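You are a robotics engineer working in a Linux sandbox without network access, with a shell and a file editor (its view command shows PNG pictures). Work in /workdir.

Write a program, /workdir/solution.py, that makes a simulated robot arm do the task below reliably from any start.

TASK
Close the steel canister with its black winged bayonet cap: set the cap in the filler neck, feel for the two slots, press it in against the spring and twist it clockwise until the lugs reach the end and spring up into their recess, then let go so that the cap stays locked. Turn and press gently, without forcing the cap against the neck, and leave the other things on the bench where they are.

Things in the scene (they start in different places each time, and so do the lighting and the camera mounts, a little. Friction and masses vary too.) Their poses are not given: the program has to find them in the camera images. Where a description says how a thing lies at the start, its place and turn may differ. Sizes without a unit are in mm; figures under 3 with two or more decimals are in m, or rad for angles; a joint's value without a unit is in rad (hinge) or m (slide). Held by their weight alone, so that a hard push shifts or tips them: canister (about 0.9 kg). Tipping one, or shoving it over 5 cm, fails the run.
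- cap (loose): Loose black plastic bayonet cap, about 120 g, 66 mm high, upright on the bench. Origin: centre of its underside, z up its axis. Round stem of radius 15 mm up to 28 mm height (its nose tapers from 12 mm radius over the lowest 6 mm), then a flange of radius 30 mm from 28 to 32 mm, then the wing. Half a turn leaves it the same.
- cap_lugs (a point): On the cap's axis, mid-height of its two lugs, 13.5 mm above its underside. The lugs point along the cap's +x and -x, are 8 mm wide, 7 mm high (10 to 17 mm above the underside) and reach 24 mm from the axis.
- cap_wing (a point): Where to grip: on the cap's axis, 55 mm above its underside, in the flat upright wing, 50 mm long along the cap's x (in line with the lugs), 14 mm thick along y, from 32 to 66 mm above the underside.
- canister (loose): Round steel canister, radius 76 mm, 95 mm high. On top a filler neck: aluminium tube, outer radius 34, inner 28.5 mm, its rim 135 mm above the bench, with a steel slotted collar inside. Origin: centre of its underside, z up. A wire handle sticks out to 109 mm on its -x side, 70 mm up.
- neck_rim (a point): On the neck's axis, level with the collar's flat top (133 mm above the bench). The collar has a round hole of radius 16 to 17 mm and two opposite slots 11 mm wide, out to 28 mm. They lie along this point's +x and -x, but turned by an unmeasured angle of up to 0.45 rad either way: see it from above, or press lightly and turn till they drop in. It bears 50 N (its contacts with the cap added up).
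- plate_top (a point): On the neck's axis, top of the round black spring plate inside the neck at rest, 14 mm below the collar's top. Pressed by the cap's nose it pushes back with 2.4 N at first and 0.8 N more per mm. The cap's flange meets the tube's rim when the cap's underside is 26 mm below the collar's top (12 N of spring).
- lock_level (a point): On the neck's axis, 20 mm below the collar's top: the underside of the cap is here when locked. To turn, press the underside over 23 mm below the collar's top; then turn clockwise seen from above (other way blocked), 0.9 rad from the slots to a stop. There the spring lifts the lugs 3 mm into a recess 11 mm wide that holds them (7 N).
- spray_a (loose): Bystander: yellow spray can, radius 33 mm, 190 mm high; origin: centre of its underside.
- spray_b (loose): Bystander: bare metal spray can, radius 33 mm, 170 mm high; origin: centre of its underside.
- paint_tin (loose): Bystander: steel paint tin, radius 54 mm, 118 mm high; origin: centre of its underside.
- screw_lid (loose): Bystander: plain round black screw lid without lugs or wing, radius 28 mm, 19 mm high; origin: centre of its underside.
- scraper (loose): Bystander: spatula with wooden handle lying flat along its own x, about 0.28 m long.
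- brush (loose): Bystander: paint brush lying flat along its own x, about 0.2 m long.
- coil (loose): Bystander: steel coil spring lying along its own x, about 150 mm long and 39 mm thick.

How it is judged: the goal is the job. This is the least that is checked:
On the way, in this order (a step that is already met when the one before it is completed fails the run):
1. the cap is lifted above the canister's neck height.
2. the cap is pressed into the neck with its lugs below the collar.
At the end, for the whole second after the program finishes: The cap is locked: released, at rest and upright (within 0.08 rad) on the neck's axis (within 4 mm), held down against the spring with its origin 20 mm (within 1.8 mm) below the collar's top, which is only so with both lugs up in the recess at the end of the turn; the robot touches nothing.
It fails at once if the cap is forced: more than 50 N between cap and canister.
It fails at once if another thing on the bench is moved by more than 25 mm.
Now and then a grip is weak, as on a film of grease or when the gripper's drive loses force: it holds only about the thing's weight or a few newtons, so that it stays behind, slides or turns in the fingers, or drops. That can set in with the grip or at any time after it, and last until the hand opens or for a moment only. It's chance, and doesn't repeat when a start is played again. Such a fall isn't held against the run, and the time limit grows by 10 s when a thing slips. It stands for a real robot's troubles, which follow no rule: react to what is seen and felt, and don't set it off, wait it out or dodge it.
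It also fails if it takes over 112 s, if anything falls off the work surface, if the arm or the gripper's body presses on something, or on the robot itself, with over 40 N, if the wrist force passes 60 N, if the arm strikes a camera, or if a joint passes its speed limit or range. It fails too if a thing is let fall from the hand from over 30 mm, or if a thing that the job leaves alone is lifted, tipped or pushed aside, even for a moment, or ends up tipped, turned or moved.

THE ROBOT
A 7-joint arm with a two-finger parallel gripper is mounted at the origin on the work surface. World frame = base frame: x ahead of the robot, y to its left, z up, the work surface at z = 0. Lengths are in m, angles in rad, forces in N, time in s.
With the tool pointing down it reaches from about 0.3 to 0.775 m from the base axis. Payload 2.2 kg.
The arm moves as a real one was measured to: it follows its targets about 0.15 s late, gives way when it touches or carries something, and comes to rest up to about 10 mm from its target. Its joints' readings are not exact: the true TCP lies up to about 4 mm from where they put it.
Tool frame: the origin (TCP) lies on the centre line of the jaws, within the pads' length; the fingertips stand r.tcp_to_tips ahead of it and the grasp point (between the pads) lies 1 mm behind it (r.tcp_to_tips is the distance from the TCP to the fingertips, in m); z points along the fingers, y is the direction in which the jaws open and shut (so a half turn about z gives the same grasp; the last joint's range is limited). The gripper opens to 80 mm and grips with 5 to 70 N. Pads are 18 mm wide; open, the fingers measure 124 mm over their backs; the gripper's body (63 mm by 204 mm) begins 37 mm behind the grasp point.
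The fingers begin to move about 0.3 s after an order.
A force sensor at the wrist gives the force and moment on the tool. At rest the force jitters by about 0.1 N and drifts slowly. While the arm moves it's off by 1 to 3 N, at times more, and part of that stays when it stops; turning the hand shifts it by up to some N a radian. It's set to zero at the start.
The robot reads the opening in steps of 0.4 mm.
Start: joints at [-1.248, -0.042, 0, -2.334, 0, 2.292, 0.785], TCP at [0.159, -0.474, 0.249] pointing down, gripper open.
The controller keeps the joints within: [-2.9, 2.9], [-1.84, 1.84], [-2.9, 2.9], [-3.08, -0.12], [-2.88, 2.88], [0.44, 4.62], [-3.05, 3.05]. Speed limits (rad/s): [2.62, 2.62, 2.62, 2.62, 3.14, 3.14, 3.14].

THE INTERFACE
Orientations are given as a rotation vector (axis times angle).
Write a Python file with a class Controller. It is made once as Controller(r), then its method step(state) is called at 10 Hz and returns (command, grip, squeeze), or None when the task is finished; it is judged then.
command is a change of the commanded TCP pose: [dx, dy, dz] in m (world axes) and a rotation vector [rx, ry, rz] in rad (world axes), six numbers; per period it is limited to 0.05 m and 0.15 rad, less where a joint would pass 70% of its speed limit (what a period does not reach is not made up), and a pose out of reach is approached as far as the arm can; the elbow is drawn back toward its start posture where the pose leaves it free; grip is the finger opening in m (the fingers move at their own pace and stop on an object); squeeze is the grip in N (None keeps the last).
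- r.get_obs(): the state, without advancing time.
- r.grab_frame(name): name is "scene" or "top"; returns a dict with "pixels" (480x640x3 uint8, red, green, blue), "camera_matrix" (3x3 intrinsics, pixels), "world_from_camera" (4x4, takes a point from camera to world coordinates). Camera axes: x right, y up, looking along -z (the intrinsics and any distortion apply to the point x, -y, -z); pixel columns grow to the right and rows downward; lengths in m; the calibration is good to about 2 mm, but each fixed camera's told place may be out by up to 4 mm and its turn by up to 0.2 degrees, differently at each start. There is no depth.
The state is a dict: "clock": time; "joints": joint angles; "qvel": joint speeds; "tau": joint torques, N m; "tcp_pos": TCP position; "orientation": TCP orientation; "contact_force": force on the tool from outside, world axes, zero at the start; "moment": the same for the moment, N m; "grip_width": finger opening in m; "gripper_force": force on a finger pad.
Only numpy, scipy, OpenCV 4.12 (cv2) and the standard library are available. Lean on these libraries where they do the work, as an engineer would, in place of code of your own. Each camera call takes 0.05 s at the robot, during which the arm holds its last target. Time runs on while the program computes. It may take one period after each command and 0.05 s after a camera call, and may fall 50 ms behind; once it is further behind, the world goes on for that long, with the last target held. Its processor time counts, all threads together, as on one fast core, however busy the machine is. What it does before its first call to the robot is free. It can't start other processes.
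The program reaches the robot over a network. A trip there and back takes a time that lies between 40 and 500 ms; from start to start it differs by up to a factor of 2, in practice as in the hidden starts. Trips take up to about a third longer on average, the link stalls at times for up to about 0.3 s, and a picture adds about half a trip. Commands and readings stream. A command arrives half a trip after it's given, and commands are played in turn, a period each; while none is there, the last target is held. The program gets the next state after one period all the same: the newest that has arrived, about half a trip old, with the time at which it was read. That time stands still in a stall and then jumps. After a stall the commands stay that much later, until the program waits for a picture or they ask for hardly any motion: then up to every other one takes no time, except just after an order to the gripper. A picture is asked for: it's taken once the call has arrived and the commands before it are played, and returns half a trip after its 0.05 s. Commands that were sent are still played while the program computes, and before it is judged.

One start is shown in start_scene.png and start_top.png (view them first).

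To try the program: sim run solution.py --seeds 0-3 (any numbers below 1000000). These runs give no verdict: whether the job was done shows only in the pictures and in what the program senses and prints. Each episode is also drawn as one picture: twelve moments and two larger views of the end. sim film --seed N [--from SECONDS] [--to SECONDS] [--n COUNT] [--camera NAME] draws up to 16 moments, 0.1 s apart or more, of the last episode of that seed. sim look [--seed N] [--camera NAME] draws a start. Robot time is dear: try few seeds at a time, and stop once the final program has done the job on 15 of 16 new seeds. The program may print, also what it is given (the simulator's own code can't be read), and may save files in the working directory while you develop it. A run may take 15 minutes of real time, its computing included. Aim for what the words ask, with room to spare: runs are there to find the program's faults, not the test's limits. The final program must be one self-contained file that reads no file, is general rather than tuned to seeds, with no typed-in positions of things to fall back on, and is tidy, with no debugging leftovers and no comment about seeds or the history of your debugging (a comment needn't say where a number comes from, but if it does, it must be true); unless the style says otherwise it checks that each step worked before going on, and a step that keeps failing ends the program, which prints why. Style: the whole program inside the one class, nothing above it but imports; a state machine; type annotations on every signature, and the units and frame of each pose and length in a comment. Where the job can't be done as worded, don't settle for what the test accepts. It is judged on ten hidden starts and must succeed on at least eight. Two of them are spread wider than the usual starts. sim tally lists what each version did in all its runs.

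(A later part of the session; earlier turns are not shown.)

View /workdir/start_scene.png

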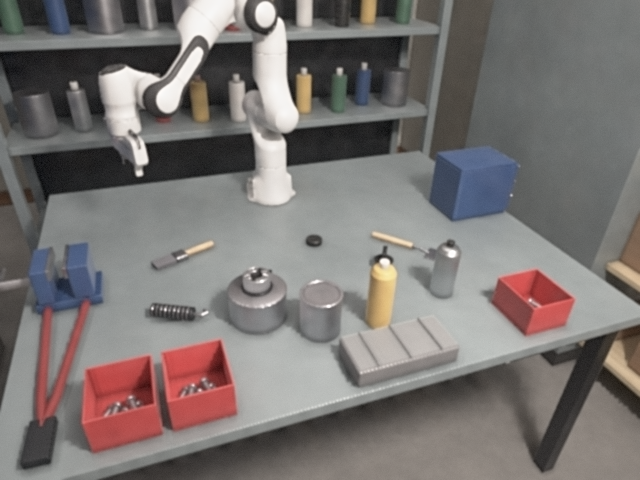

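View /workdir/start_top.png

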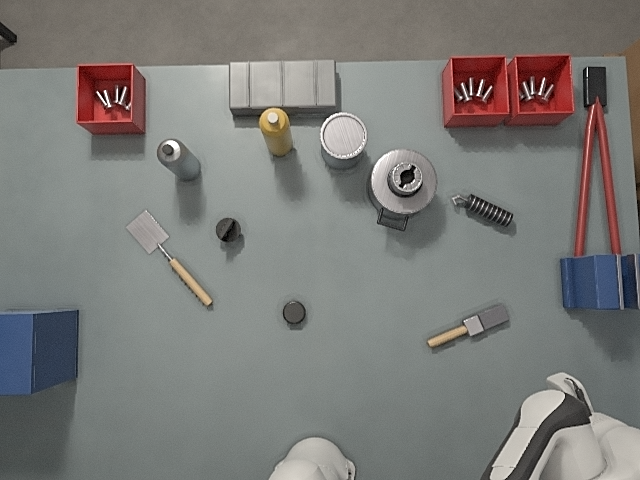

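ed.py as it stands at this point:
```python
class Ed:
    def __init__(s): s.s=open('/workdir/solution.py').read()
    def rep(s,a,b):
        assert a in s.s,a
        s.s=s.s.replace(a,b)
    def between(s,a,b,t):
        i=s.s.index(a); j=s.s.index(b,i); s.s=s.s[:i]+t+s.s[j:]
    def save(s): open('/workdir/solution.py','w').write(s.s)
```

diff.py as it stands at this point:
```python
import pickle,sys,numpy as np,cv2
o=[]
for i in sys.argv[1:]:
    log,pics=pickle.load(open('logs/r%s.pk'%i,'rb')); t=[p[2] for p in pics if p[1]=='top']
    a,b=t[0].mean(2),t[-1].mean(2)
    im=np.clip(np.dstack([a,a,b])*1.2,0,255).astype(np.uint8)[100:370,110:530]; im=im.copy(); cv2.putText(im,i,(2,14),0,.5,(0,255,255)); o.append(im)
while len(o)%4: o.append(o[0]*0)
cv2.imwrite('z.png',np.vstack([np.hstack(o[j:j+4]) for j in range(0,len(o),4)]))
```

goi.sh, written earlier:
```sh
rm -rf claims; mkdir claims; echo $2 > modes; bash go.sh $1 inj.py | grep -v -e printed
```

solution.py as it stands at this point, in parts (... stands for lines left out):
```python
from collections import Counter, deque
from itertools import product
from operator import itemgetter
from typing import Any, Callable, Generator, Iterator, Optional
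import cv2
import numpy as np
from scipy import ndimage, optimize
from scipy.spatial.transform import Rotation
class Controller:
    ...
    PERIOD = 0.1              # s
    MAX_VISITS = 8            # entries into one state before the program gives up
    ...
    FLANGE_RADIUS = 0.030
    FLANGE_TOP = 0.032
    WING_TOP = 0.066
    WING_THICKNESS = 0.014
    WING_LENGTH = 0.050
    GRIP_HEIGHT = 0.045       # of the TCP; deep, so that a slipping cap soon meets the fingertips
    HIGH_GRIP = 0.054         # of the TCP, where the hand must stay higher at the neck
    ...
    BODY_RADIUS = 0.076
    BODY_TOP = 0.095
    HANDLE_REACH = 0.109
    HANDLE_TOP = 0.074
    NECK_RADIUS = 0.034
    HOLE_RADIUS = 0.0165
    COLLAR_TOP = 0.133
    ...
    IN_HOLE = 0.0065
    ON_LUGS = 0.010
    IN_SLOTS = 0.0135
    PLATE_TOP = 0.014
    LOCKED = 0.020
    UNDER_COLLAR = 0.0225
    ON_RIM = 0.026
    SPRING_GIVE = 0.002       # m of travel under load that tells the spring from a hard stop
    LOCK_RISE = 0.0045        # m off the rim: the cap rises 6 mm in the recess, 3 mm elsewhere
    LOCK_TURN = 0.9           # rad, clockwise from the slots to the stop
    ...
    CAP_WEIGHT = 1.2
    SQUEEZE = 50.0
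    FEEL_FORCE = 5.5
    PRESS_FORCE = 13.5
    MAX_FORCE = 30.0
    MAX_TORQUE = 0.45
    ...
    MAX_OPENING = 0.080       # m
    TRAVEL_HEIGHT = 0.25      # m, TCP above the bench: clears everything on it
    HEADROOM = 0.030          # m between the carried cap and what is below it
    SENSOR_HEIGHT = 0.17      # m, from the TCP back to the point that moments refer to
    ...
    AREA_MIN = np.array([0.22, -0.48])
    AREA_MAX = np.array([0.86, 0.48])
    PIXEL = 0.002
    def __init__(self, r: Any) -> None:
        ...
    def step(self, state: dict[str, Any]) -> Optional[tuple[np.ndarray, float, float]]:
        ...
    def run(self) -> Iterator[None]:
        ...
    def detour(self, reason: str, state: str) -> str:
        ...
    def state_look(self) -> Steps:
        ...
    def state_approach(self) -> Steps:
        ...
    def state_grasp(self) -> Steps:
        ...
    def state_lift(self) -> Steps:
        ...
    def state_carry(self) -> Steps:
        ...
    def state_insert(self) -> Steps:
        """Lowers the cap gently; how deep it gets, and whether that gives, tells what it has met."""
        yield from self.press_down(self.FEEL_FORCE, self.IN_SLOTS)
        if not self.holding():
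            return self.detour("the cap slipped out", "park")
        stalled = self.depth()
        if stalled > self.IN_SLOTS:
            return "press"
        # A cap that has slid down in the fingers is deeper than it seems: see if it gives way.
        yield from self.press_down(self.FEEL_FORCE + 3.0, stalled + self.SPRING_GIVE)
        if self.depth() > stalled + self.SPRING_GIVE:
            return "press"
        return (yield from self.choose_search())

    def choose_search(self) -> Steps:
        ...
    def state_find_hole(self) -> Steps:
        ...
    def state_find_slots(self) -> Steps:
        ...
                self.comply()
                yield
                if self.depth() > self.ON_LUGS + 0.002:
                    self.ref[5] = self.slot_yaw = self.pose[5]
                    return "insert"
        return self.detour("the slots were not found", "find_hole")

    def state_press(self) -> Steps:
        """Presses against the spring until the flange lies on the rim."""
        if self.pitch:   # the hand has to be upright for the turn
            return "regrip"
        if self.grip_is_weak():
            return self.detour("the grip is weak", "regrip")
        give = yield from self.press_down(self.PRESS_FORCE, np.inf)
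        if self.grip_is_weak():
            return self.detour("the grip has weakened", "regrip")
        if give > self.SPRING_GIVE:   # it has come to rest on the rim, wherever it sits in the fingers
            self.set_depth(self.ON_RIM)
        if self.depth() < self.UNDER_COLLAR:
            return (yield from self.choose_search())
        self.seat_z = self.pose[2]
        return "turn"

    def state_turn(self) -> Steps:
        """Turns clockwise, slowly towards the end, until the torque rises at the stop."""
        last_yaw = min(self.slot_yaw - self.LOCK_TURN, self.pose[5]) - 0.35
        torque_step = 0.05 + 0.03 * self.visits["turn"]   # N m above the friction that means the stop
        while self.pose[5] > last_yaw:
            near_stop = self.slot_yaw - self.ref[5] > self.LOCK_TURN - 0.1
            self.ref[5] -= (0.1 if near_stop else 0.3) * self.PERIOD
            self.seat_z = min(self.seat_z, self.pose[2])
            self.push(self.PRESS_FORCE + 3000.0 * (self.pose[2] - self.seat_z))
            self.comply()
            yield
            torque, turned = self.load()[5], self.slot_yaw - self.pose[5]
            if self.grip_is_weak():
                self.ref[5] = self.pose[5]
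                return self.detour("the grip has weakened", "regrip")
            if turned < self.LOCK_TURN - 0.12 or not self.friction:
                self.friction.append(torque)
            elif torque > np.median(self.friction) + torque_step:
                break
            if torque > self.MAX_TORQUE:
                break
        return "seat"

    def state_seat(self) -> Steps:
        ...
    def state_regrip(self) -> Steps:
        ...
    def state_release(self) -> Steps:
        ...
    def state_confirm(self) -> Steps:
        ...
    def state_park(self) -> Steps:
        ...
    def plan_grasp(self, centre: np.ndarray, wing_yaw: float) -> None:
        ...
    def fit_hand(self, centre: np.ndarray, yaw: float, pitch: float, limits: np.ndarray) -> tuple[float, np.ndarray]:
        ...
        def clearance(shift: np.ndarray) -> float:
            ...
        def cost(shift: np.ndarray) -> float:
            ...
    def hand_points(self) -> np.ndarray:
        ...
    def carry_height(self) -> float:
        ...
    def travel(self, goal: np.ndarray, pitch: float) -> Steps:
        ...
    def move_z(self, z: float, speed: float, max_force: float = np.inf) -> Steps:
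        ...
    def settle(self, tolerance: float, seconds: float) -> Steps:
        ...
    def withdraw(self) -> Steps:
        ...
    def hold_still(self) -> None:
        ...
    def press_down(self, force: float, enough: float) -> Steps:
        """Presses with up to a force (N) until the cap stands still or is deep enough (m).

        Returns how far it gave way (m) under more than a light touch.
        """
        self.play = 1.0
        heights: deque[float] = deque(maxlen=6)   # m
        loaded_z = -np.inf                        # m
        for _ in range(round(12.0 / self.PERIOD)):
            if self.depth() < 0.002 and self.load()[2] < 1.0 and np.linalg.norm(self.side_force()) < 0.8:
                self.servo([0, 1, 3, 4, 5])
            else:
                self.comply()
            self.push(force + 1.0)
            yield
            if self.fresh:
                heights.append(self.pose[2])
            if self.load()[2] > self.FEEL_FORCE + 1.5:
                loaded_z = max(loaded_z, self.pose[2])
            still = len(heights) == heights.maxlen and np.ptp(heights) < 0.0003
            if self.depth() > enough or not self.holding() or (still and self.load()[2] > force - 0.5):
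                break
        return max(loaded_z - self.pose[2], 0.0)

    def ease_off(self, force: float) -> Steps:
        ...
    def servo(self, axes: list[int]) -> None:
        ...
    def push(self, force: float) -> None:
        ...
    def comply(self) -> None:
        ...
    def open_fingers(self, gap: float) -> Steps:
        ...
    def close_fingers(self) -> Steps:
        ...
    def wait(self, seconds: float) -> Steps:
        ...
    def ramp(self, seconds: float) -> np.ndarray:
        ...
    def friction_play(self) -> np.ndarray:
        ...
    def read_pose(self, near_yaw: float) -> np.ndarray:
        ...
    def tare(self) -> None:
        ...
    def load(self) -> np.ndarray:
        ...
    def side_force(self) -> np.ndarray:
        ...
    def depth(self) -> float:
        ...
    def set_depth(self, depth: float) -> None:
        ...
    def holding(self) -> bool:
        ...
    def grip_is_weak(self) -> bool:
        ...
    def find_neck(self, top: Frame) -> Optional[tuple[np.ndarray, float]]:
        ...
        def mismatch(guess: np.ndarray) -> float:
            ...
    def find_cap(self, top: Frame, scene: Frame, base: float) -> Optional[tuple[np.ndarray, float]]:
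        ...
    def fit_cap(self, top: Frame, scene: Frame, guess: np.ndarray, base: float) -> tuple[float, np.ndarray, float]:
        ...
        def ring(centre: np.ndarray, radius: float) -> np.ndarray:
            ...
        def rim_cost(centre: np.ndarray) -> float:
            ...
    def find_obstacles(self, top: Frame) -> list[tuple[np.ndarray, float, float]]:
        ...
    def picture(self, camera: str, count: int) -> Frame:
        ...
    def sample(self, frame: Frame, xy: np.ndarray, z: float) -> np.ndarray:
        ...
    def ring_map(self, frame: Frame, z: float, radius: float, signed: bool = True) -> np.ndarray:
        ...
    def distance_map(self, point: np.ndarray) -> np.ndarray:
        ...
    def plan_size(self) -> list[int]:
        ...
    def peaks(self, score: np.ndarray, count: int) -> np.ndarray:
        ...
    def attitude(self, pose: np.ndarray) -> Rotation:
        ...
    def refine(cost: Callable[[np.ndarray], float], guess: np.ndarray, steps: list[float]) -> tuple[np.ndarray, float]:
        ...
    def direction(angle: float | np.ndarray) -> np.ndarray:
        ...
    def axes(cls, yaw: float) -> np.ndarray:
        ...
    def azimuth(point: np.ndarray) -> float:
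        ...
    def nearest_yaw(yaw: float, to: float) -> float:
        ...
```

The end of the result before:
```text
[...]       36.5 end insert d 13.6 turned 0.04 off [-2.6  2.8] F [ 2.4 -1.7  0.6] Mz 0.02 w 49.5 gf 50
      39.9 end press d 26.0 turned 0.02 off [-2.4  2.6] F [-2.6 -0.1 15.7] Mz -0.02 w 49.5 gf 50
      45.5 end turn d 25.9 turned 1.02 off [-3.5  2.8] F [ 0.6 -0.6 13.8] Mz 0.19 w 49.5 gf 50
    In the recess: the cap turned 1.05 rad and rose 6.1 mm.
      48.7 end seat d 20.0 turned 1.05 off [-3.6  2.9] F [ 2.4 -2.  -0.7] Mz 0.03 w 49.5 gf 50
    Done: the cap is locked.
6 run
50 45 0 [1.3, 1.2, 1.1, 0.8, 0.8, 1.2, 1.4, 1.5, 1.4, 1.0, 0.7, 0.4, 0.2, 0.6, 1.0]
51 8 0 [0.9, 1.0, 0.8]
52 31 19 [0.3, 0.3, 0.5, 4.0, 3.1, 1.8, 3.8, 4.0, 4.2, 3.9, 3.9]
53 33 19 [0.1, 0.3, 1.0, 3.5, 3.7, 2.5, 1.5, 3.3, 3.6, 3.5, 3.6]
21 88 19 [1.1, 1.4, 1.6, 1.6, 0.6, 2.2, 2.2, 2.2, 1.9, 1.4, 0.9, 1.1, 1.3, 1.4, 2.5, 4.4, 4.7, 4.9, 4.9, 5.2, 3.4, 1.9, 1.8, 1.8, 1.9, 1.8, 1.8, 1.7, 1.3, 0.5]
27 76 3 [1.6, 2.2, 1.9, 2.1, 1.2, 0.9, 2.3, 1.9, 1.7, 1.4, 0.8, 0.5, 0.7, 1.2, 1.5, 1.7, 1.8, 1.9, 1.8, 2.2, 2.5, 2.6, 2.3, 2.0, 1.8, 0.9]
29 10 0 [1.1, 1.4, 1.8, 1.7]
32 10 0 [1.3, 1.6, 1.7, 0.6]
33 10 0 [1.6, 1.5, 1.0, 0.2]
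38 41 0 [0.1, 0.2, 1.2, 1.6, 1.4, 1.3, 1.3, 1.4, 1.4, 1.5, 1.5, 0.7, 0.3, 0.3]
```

```bash
cd /workdir; python3 - <<'E'
from ed import Ed
e=Ed()
e.between("    def state_press","    def state_turn",'''    def state_press(self) -> Steps:
        """Presses against the spring until the flange lies on the rim."""
        give = yield from self.press_down(self.PRESS_FORCE, np.inf)
        if not self.holding():
            return self.detour("the cap slipped out", "park")
        on_rim = give > self.SPRING_GIVE or self.depth() > self.UNDER_COLLAR
        if self.grip_is_weak():   # the press has pushed the flange up to the fingertips
            self.hold = self.FLANGE_TOP + self.robot.tcp_to_tips
            on_rim = on_rim and self.depth() > self.IN_SLOTS + 0.002
        if not on_rim:
            return (yield from self.choose_search())
        self.set_depth(self.ON_RIM)
        self.seat_z = self.pose[2]

        # Only now is the cap sure to stay upright when the fingers open.
        if self.grip_is_weak():
            return self.detour("the grip is weak", "regrip")
        return "regrip" if self.pitch else "turn"

''')
e.rep("if stalled > self.IN_SLOTS:","if stalled > self.IN_SLOTS or self.grip_is_weak():")
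e.rep("if self.load()[2] > self.FEEL_FORCE + 1.5:\n                loaded_z","if self.load()[2] > self.FEEL_FORCE + 2.5:\n                loaded_z")
e.save()
E
bash goi.sh 45,24,14,27,41,42 "weakcarry weakcarry weakcarry weakcarry weakcarry weakcarry" | grep -v drawn
```

```text
seed 45: ran (55.37 s, 0.23 s of it while the program computed)
  peaks (forces smoothed over 0.04 s; joint_speed as a share of its limit): {'wrist_N': 15.42, 'joint_speed': 0.46}
    log 54
    MODE weakcarry
      12.4 end grasp d 133.3 turned 0.82 off  F [-0.1 -0.1 -0. ] Mz -0.00 w 49.5 gf 50
      24.0 end insert d 13.8 turned -0.01 off [-2.1  0.7] F [0.  0.3 0.4] Mz 0.01 w 49.9 gf 5
    28.3 s, press: the grip is weak; going to 'regrip'.
      28.3 end press d 26.0 turned -0.01 off [-2.6  0.5] F [-0.7  0.8 14.5] Mz -0.01 w 49.9 gf 7
      39.0 end press d 26.0 turned -0.01 off [-5.4  1.9] F [-1.1  1.1 14.2] Mz -0.01 w 49.5 gf 50
      43.7 end turn d 25.6 turned 0.93 off [-3.9  1.3] F [ 1.3  1.3 15.3] Mz 0.17 w 49.5 gf 50
    In the recess: the cap turned 0.93 rad and rose 5.6 mm.
      47.2 end seat d 20.5 turned 0.93 off [-4.   1.2] F [ 1.7 -0.1 -0.3] Mz -0.01 w 49.5 gf 50
    Done: the cap is locked.
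seed 24: ran (63.89 s, 0.14 s of it while the program computed)
  peaks (forces smoothed over 0.04 s; joint_speed as a share of its limit): {'wrist_N': 17.4, 'joint_speed': 0.63}
    log 57
    MODE weakcarry
      11.1 end grasp d 133.0 turned 1.53 off  F [-0.2 -0.1  0.2] Mz 0.00 w 13.6 gf 50
      21.8 end insert d 1.1 turned -0.00 off [-0.1  0.2] F [-1.2  0.4  5.1] Mz 0.02 w 14.0 gf 5
    25.9 s, press: the nose is on the collar; going to 'find_hole'.
      25.9 end press d 0.0 turned -0.00 off [-0.1  0.2] F [ 0.9 -0.5  3.9] Mz -0.00 w 14.0 gf 5
      34.9 end insert d 13.8 turned 0.01 off [-7.7 -9. ] F [1.5 1.8 1.7] Mz 0.01 w 14.0 gf 7
    38.3 s, press: the grip is weak; going to 'regrip'.
      38.3 end press d 26.0 turned 0.00 off [-6.6 -8.5] F [-0.7  1.  14.4] Mz -0.01 w 14.0 gf 10
      48.6 end press d 26.0 turned 0.00 off [-8.5 -7.3] F [-1.6  1.  14. ] Mz 0.01 w 13.6 gf 50
      53.6 end turn d 26.0 turned 0.96 off [-5.1 -3.5] F [ 1.1  1.5 13.6] Mz 0.14 w 13.6 gf 50
    In the recess: the cap turned 0.97 rad and rose 6.3 mm.
      57.3 end seat d 19.8 turned 0.97 off [-4.8 -3.5] F [ 0.6  0.5 -1.3] Mz -0.05 w 13.6 gf 50
    Done: the cap is locked.
seed 14: ran (59.73 s, 0.23 s of it while the program computed)
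  peaks (forces smoothed over 0.04 s; joint_speed as a share of its limit): {'wrist_N': 17.24, 'joint_speed': 0.56}
    log 55
    MODE weakcarry
      11.7 end grasp d 133.2 turned 1.10 off  F [ 0.  -0.  -0.1] Mz 0.00 w 13.6 gf 50
      22.6 end insert d 1.3 turned -0.00 off [-3.1 -3.4] F [-1.   0.1  5. ] Mz 0.02 w 14.0 gf 5
    27.1 s, press: the nose is on the collar; going to 'find_hole'.
      27.1 end press d 0.0 turned 0.00 off [-4.1 -5.7] F [ 0.3 -0.9  3.9] Mz -0.02 w 14.0 gf 7
      30.8 end insert d 13.7 turned 0.02 off [-11.2 -12.6] F [-0.2 -0.4  3.5] Mz -0.00 w 14.0 gf 6
    34.1 s, press: the grip is weak; going to 'regrip'.
      34.1 end press d 26.0 turned 0.02 off [-10.2 -11.7] F [-0.4  0.5 14.2] Mz 0.00 w 14.0 gf 9
      44.4 end press d 26.0 turned 0.02 off [-12.4 -11.3] F [-1.8 -0.8 14. ] Mz -0.01 w 13.6 gf 50
      49.5 end turn d 26.1 turned 0.99 off [-10.3   0.3] F [ 1.2  1.5 11.4] Mz 0.22 w 13.6 gf 50
    In the recess: the cap turned 1.00 rad and rose 6.4 mm.
      52.8 end seat d 19.9 turned 1.00 off [-10.4  -0.1] F [ 1.5 -0.7 -0.3] Mz -0.02 w 13.6 gf 50
    Done: the cap is locked.
seed 27: ran (68.65 s, 0.31 s of it while the program computed)
  peaks (forces smoothed over 0.04 s; joint_speed as a share of its limit): {'wrist_N': 14.31, 'joint_speed': 0.19}
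    log 56
    MODE weakcarry
      13.8 end grasp d 133.3 turned -1.47 off  F [-0.2 -0.  -0.2] Mz 0.01 w 13.6 gf 50
      25.2 end insert d 1.0 turned -0.00 off [ 0.9 -0.7] F [-0.9  0.7  5.2] Mz 0.05 w 14.0 gf 5
    29.8 s, press: the nose is on the collar; going to 'find_hole'.
      29.8 end press d 0.0 turned -0.00 off [ 2.1 -1.5] F [-1.   0.3  4.9] Mz 0.01 w 14.0 gf 8
      34.7 end insert d 13.6 turned -0.00 off [-8.8  1.9] F [ 1.4 -0.6  2.9] Mz -0.07 w 14.0 gf 7
    38.0 s, press: the grip is weak; going to 'regrip'.
      38.0 end press d 26.0 turned -0.00 off [-7.4  2.2] F [-2.   1.1 13.3] Mz 0.11 w 14.0 gf 9
      53.8 end press d 26.0 turned -0.00 off [-8.   1.7] F [-1.5  0.8 13.7] Mz -0.01 w 13.6 gf 50
      58.8 end turn d 25.9 turned 0.98 off [-5.8  4.6] F [ 0.2 -0.5 14.2] Mz 0.16 w 13.6 gf 50
    In the recess: the cap turned 1.00 rad and rose 6.2 mm.
      62.3 end seat d 19.9 turned 1.00 off [-4.8  4.2] F [ 0.8 -1.6  0.4] Mz -0.01 w 13.6 gf 50
    Done: the cap is locked.
seed 41: ran (63.75 s, 0.17 s of it while the program computed)
  peaks (forces smoothed over 0.04 s; joint_speed as a share of its limit): {'wrist_N': 15.12, 'joint_speed': 0.35}
    log 58
    MODE weakcarry
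      11.6 end grasp d 133.6 turned 0.34 off  F [-0.  -0.1  0.1] Mz -0.00 w 13.6 gf 50
      20.9 end insert d -4.2 turned -0.01 off [ 2.7 -1.1] F [-1.3  0.4  6.2] Mz 0.02 w 14.0 gf 5
    28.8 s, press: the grip is weak; going to 'regrip'.
      28.8 end press d 26.0 turned -0.01 off [ 0.  -4.8] F [-0.4  0.8 14.4] Mz -0.03 w 14.0 gf 7
    38.9 s, press: the grip is weak; going to 'regrip'.
      38.9 end press d 26.0 turned -0.01 off [-1.6 -6. ] F [-0.2 -0.  13.3] Mz 0.01 w 14.0 gf 15
      48.8 end press d 26.0 turned -0.02 off [-0.7 -3.6] F [-0.4 -0.2 13.4] Mz 0.00 w 13.6 gf 50
      53.8 end turn d 26.0 turned 0.96 off [-1.3 -1.9] F [-1.1 -0.6 13.6] Mz 0.16 w 13.6 gf 50
    In the recess: the cap turned 0.95 rad and rose 5.9 mm.
      56.8 end seat d 20.1 turned 0.95 off [-1.2 -1.8] F [ 1.9 -1.5  0.6] Mz -0.03 w 13.6 gf 50
    Done: the cap is locked.
seed 42: ran (54.25 s, 0.13 s of it while the program computed)
  peaks (forces smoothed over 0.04 s; joint_speed as a share of its limit): {'wrist_N': 15.86, 'joint_speed': 0.3}
    log 59
    MODE weakcarry
    11.9 s, grasp: the grip is weak; going to 'grasp'.
      13.1 end grasp d 133.5 turned -0.73 off  F [-0.1  0.   0.1] Mz -0.00 w 13.6 gf 50
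      24.3 end insert d 13.6 turned 0.00 off [ 0.  -0.1] F [-0.2 -0.4  0.2] Mz 0.01 w 14.0 gf 5
    28.6 s, press: the grip is weak; going to 'regrip'.
      28.6 end press d 26.0 turned 0.01 off [0.1 0.1] F [-1.2  0.7 14.6] Mz 0.01 w 14.0 gf 7
      39.3 end press d 26.0 turned 0.01 off [-3.   0.4] F [-1.1  0.6 14.1] Mz 0.01 w 13.6 gf 50
      43.9 end turn d 25.7 turned 0.95 off [-1.3 -0.8] F [-1.  -0.1 15.7] Mz 0.22 w 13.6 gf 50
    In the recess: the cap turned 0.98 rad and rose 6.1 mm.
      47.5 end seat d 19.9 turned 0.98 off [-1.2 -1.4] F [ 1.  -0.4 -0.2] Mz 0.09 w 13.6 gf 50
    Done: the cap is locked.
6 run
```

```bash
cd /workdir; python3 diff.py 49 50 51 52 53 54 55 56 57 58 59; awk 'length>120' solution.py; for c in $(grep -oP '^    \K[A-Z_]+(?= =)' solution.py); do [ $(grep -c "\b$c\b" solution.py) -lt 2 ] && echo unused $c; done; sim run solution.py --seeds 2000-2007 | tee fin2.txt | grep -v -e printed -e drawn
```

View /workdir/z.png

```text
seed 2000: ran (42.26 s, 0.1 s of it while the program computed)
  peaks (forces smoothed over 0.04 s; joint_speed as a share of its limit): {'wrist_N': 16.21, 'joint_speed': 0.39}
    In the recess: the cap turned 0.95 rad and rose 5.9 mm.
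    Done: the cap is locked.
seed 2001: ran (42.43 s, 0.11 s of it while the program computed)
  peaks (forces smoothed over 0.04 s; joint_speed as a share of its limit): {'wrist_N': 16.76, 'joint_speed': 0.43}
    In the recess: the cap turned 0.98 rad and rose 6.4 mm.
    Done: the cap is locked.
seed 2002: ran (45.7 s, 0.16 s of it while the program computed)
  peaks (forces smoothed over 0.04 s; joint_speed as a share of its limit): {'wrist_N': 15.95, 'joint_speed': 0.54}
    22.7 s, insert: the nose is on the collar; going to 'find_hole'.
    In the recess: the cap turned 0.95 rad and rose 6.2 mm.
    Done: the cap is locked.
seed 2003: ran (46.75 s, 0.17 s of it while the program computed)
  peaks (forces smoothed over 0.04 s; joint_speed as a share of its limit): {'wrist_N': 19.82, 'joint_speed': 0.36}
    24.9 s, insert: the nose is on the collar; going to 'find_hole'.
    In the recess: the cap turned 0.93 rad and rose 6.2 mm.
    Done: the cap is locked.
seed 2004: ran (41.86 s, 0.14 s of it while the program computed)
  peaks (forces smoothed over 0.04 s; joint_speed as a share of its limit): {'wrist_N': 15.79, 'joint_speed': 0.53}
    In the recess: the cap turned 0.97 rad and rose 6.0 mm.
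    Done: the cap is locked.
seed 2005: ran (42.11 s, 0.12 s of it while the program computed)
  peaks (forces smoothed over 0.04 s; joint_speed as a share of its limit): {'wrist_N': 14.62, 'joint_speed': 0.46}
    In the recess: the cap turned 0.93 rad and rose 6.1 mm.
    Done: the cap is locked.
seed 2006: ran (45.63 s, 0.09 s of it while the program computed)
  peaks (forces smoothed over 0.04 s; joint_speed as a share of its limit): {'wrist_N': 14.75, 'joint_speed': 0.46}
    23.3 s, insert: the nose is on the collar; going to 'find_hole'.
    In the recess: the cap turned 0.95 rad and rose 6.1 mm.
    Done: the cap is locked.
seed 2007: ran (45.19 s, 0.2 s of it while the program computed)
  peaks (forces smoothed over 0.04 s; joint_speed as a share of its limit): {'wrist_N': 15.7, 'joint_speed': 0.34}
    23.3 s, insert: the nose is on the collar; going to 'find_hole'.
    In the recess: the cap turned 0.95 rad and rose 5.6 mm.
    Done: the cap is locked.
8 run
```

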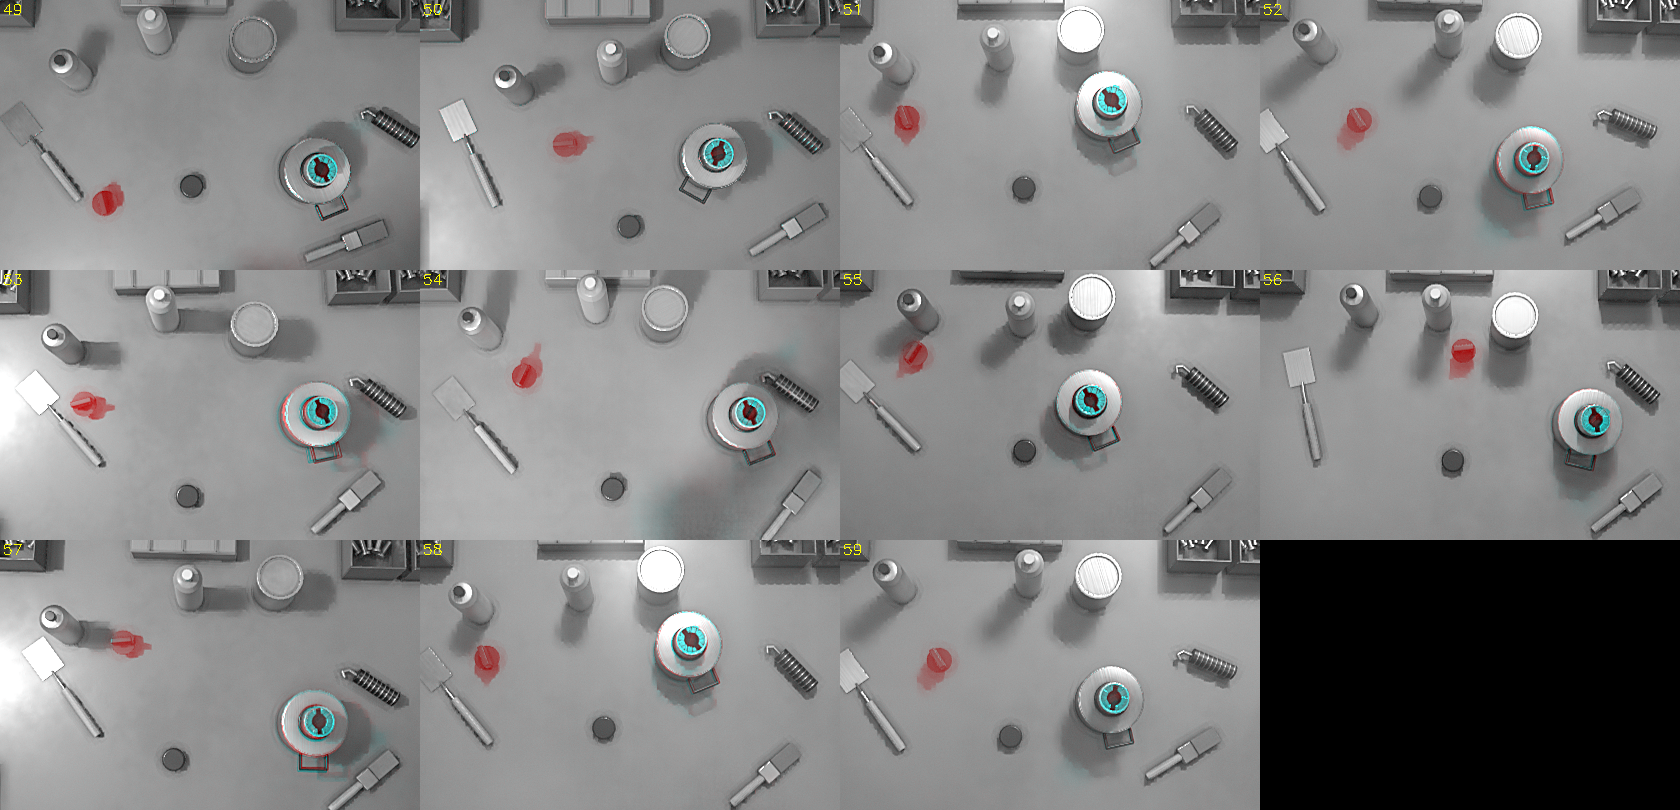

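```bash
cd /workdir; sim run solution.py --seeds 2008-2015 | tee fin3.txt | grep -v -e printed -e drawn
for i in $(seq 2000 2015); do f=$(sim look --seed $i --camera top | awk '{print $2}'); mv $f st$i.png; done
python3 - <<'E'
import cv2,numpy as np,glob
o=[]
for i in range(2000,2016):
    b=cv2.imread(sorted(glob.glob(f'pics/film_*_{i}.png'))[-1],0)[675:1125,:600]
    a=cv2.resize(cv2.imread(f'st{i}.png',0),(600,450),interpolation=cv2.INTER_AREA)
    im=np.clip(np.dstack([a,a,b])*1.2,0,255).astype(np.uint8)[80:360,90:520].copy(); cv2.putText(im,str(i),(2,14),0,.5,(0,255,255)); o.append(im)
cv2.imwrite('z.png',np.vstack([np.hstack(o[j:j+4]) for j in range(0,16,4)]))
E
sim tally | tail -12
```

View /workdir/z.png

```text
seed 2008: ran (41.26 s, 0.12 s of it while the program computed)
  peaks (forces smoothed over 0.04 s; joint_speed as a share of its limit): {'wrist_N': 15.94, 'joint_speed': 0.45}
    In the recess: the cap turned 1.00 rad and rose 6.2 mm.
    Done: the cap is locked.
seed 2009: ran (45.63 s, 0.13 s of it while the program computed)
  peaks (forces smoothed over 0.04 s; joint_speed as a share of its limit): {'wrist_N': 16.48, 'joint_speed': 0.34}
    22.8 s, insert: the nose is on the collar; going to 'find_hole'.
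    In the recess: the cap turned 0.94 rad and rose 5.7 mm.
    Done: the cap is locked.
seed 2010: ran (74.83 s, 0.2 s of it while the program computed)
  peaks (forces smoothed over 0.04 s; joint_speed as a share of its limit): {'wrist_N': 16.49, 'joint_speed': 0.65}
    24.1 s, insert: the nose is on the collar; going to 'find_hole'.
    42.8 s, find_hole: the hole was not found; going to 'carry'.
    51.3 s, insert: the nose is on the collar; going to 'find_hole'.
    In the recess: the cap turned 0.92 rad and rose 5.7 mm.
    Done: the cap is locked.
seed 2011: ran (42.68 s, 0.15 s of it while the program computed)
  peaks (forces smoothed over 0.04 s; joint_speed as a share of its limit): {'wrist_N': 16.04, 'joint_speed': 0.31}
    In the recess: the cap turned 0.97 rad and rose 6.3 mm.
    Done: the cap is locked.
seed 2012: ran (61.57 s, 0.09 s of it while the program computed)
  peaks (forces smoothed over 0.04 s; joint_speed as a share of its limit): {'wrist_N': 14.63, 'joint_speed': 0.37}
    In the recess: the cap turned 0.98 rad and rose 6.3 mm.
    Done: the cap is locked.
seed 2013: ran (42.04 s, 0.21 s of it while the program computed)
  peaks (forces smoothed over 0.04 s; joint_speed as a share of its limit): {'wrist_N': 14.55, 'joint_speed': 0.51}
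    In the recess: the cap turned 0.93 rad and rose 6.2 mm.
    Done: the cap is locked.
seed 2014: ran (54.39 s, 0.31 s of it while the program computed)
  peaks (forces smoothed over 0.04 s; joint_speed as a share of its limit): {'wrist_N': 14.51, 'joint_speed': 0.29}
    27.5 s, press: the grip is weak; going to 'regrip'.
    In the recess: the cap turned 1.00 rad and rose 6.2 mm.
    Done: the cap is locked.
seed 2015: ran (41.06 s, 0.15 s of it while the program computed)
  peaks (forces smoothed over 0.04 s; joint_speed as a share of its limit): {'wrist_N': 15.07, 'joint_speed': 0.46}
    In the recess: the cap turned 0.96 rad and rose 5.8 mm.
    Done: the cap is locked.
8 run
version 4, dev.py: 2 runs, on seeds 1-2; peak wrist force 19 N, highest fall 0 mm, largest shift of a thing to be left alone 0 mm
version 5, dev.py: 8 runs, on seeds 3-5,211,219,223,229,254; peak wrist force 19 N, highest fall 0 mm, largest shift of a thing to be left alone 0 mm
version 6, dev.py: 10 runs, on seeds 6-15; peak wrist force 18 N, highest fall 0 mm, largest shift of a thing to be left alone 0 mm
version 7, dev.py: 8 runs, on seeds 20-27; peak wrist force 16 N, highest fall 106 mm, largest shift of a thing to be left alone 42 mm
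version 8, dev.py: 4 runs, on seeds 14,24,27,229; peak wrist force 19 N, highest fall 0 mm, largest shift of a thing to be left alone 0 mm
version 9, dev.py: 8 runs, on seeds 30-37; peak wrist force 17 N, highest fall 85 mm, largest shift of a thing to be left alone 0 mm
version 10, solution.py: 8 runs, on seeds 1000-1007; peak wrist force 18 N, highest fall 0 mm, largest shift of a thing to be left alone 0 mm
version 11, dev.py: 1 runs, on seeds 1001; peak wrist force 15 N, highest fall 0 mm, largest shift of a thing to be left alone 0 mm
version 12, dev.py: 6 runs, on seeds 40-45; peak wrist force 23 N, highest fall 3 mm, largest shift of a thing to be left alone 0 mm
version 13, dev.py: 6 runs, on seeds 40-43,45,1003; peak wrist force 17 N, highest fall 0 mm, largest shift of a thing to be left alone 0 mm
version 14, dev.py: 6 runs, on seeds 14,24,27,41-42,45; peak wrist force 17 N, highest fall 0 mm, largest shift of a thing to be left alone 0 mm
version 15, solution.py as it stands: 16 runs, on seeds 2000-2015; peak wrist force 20 N, highest fall 0 mm, largest shift of a thing to be left alone 0 mm
```

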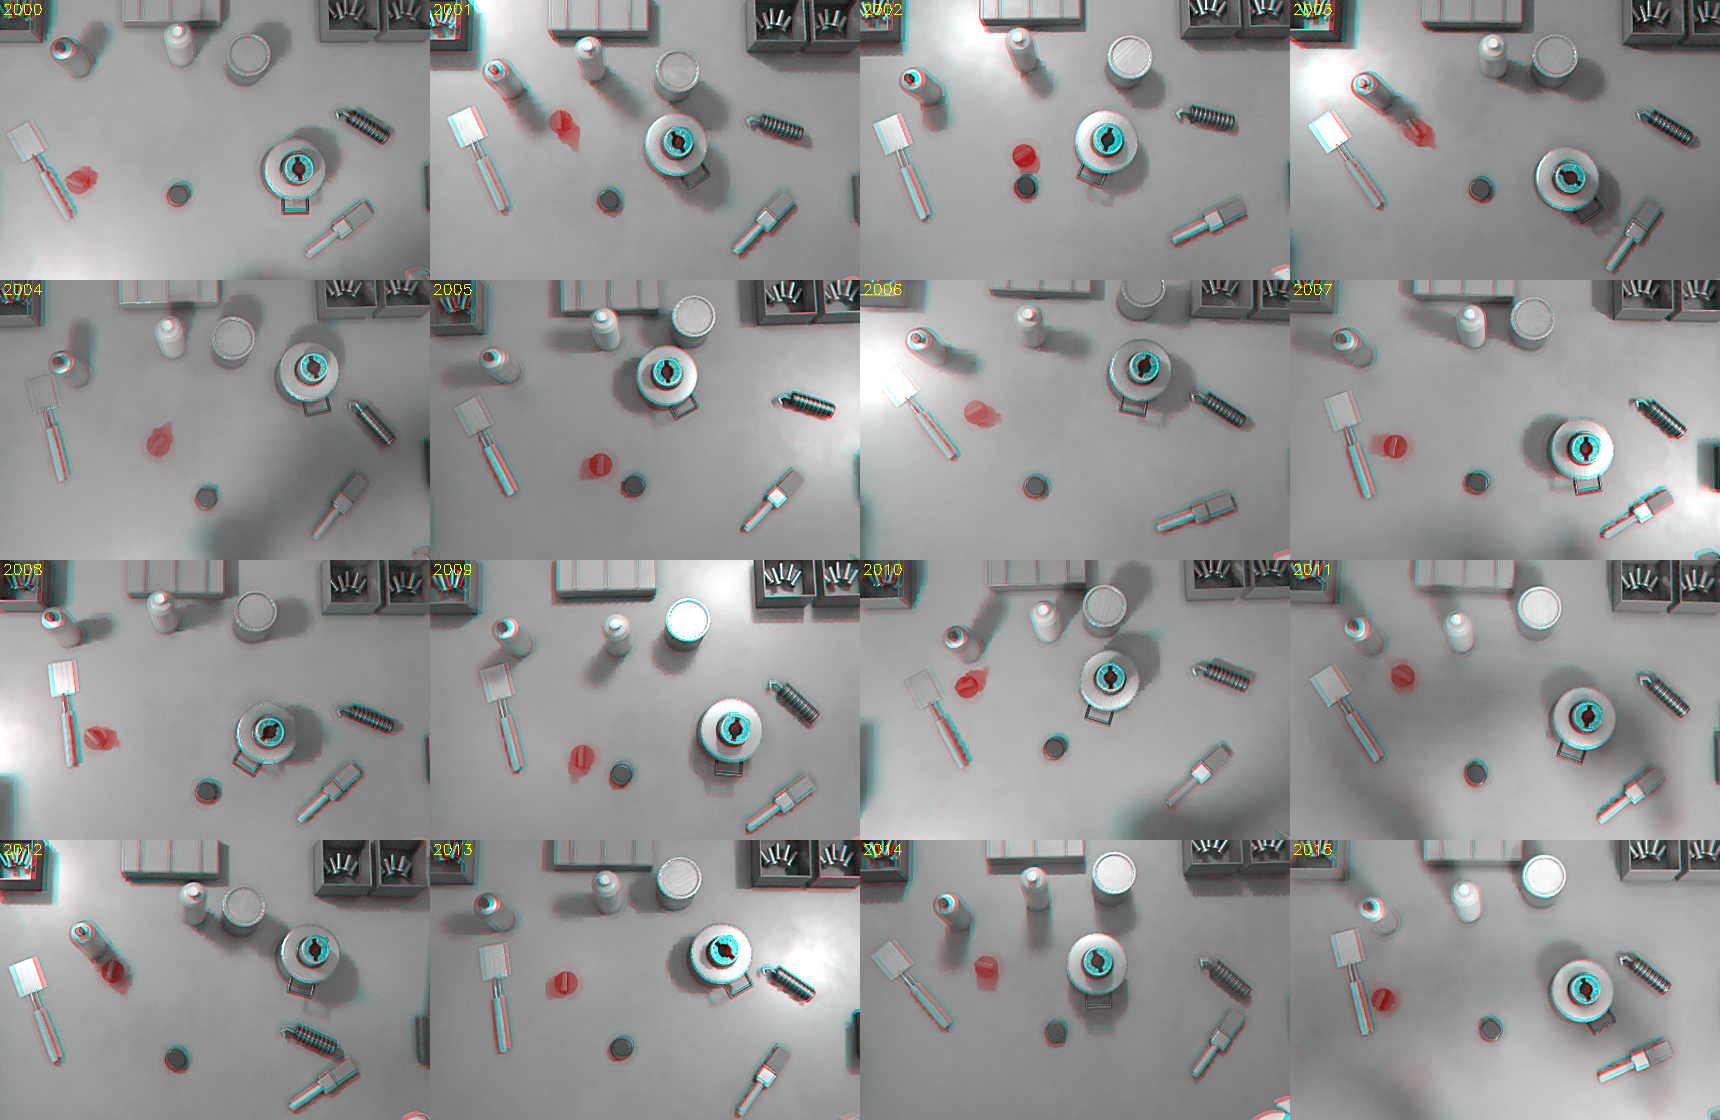

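```bash
cd /workdir; sim tally | tail -1; python3 - <<'E'
import ast
src=open('solution.py').read(); t=ast.parse(src)
print('top level:',sorted({type(n).__name__ for n in t.body}),'classes:',sum(isinstance(n,ast.ClassDef) for n in t.body))
print('unannotated:',[f.name for f in ast.walk(t) if isinstance(f,ast.FunctionDef) and (f.returns is None or any(a.annotation is None and a.arg not in('self','cls') for a in f.args.args))])
E
grep -niE 'seed|debug|open\(|pickle|lambda' solution.py; cat fin2.txt fin3.txt | grep -c 'Done: the cap is locked'; cat fin2.txt fin3.txt | grep -c 'insert: the nose'
```

```text
version 15, solution.py as it stands: 16 runs, on seeds 2000-2015; peak wrist force 20 N, highest fall 0 mm, largest shift of a thing to be left alone 0 mm
top level: ['ClassDef', 'Import', 'ImportFrom'] classes: 1
unannotated: []
16
7
```

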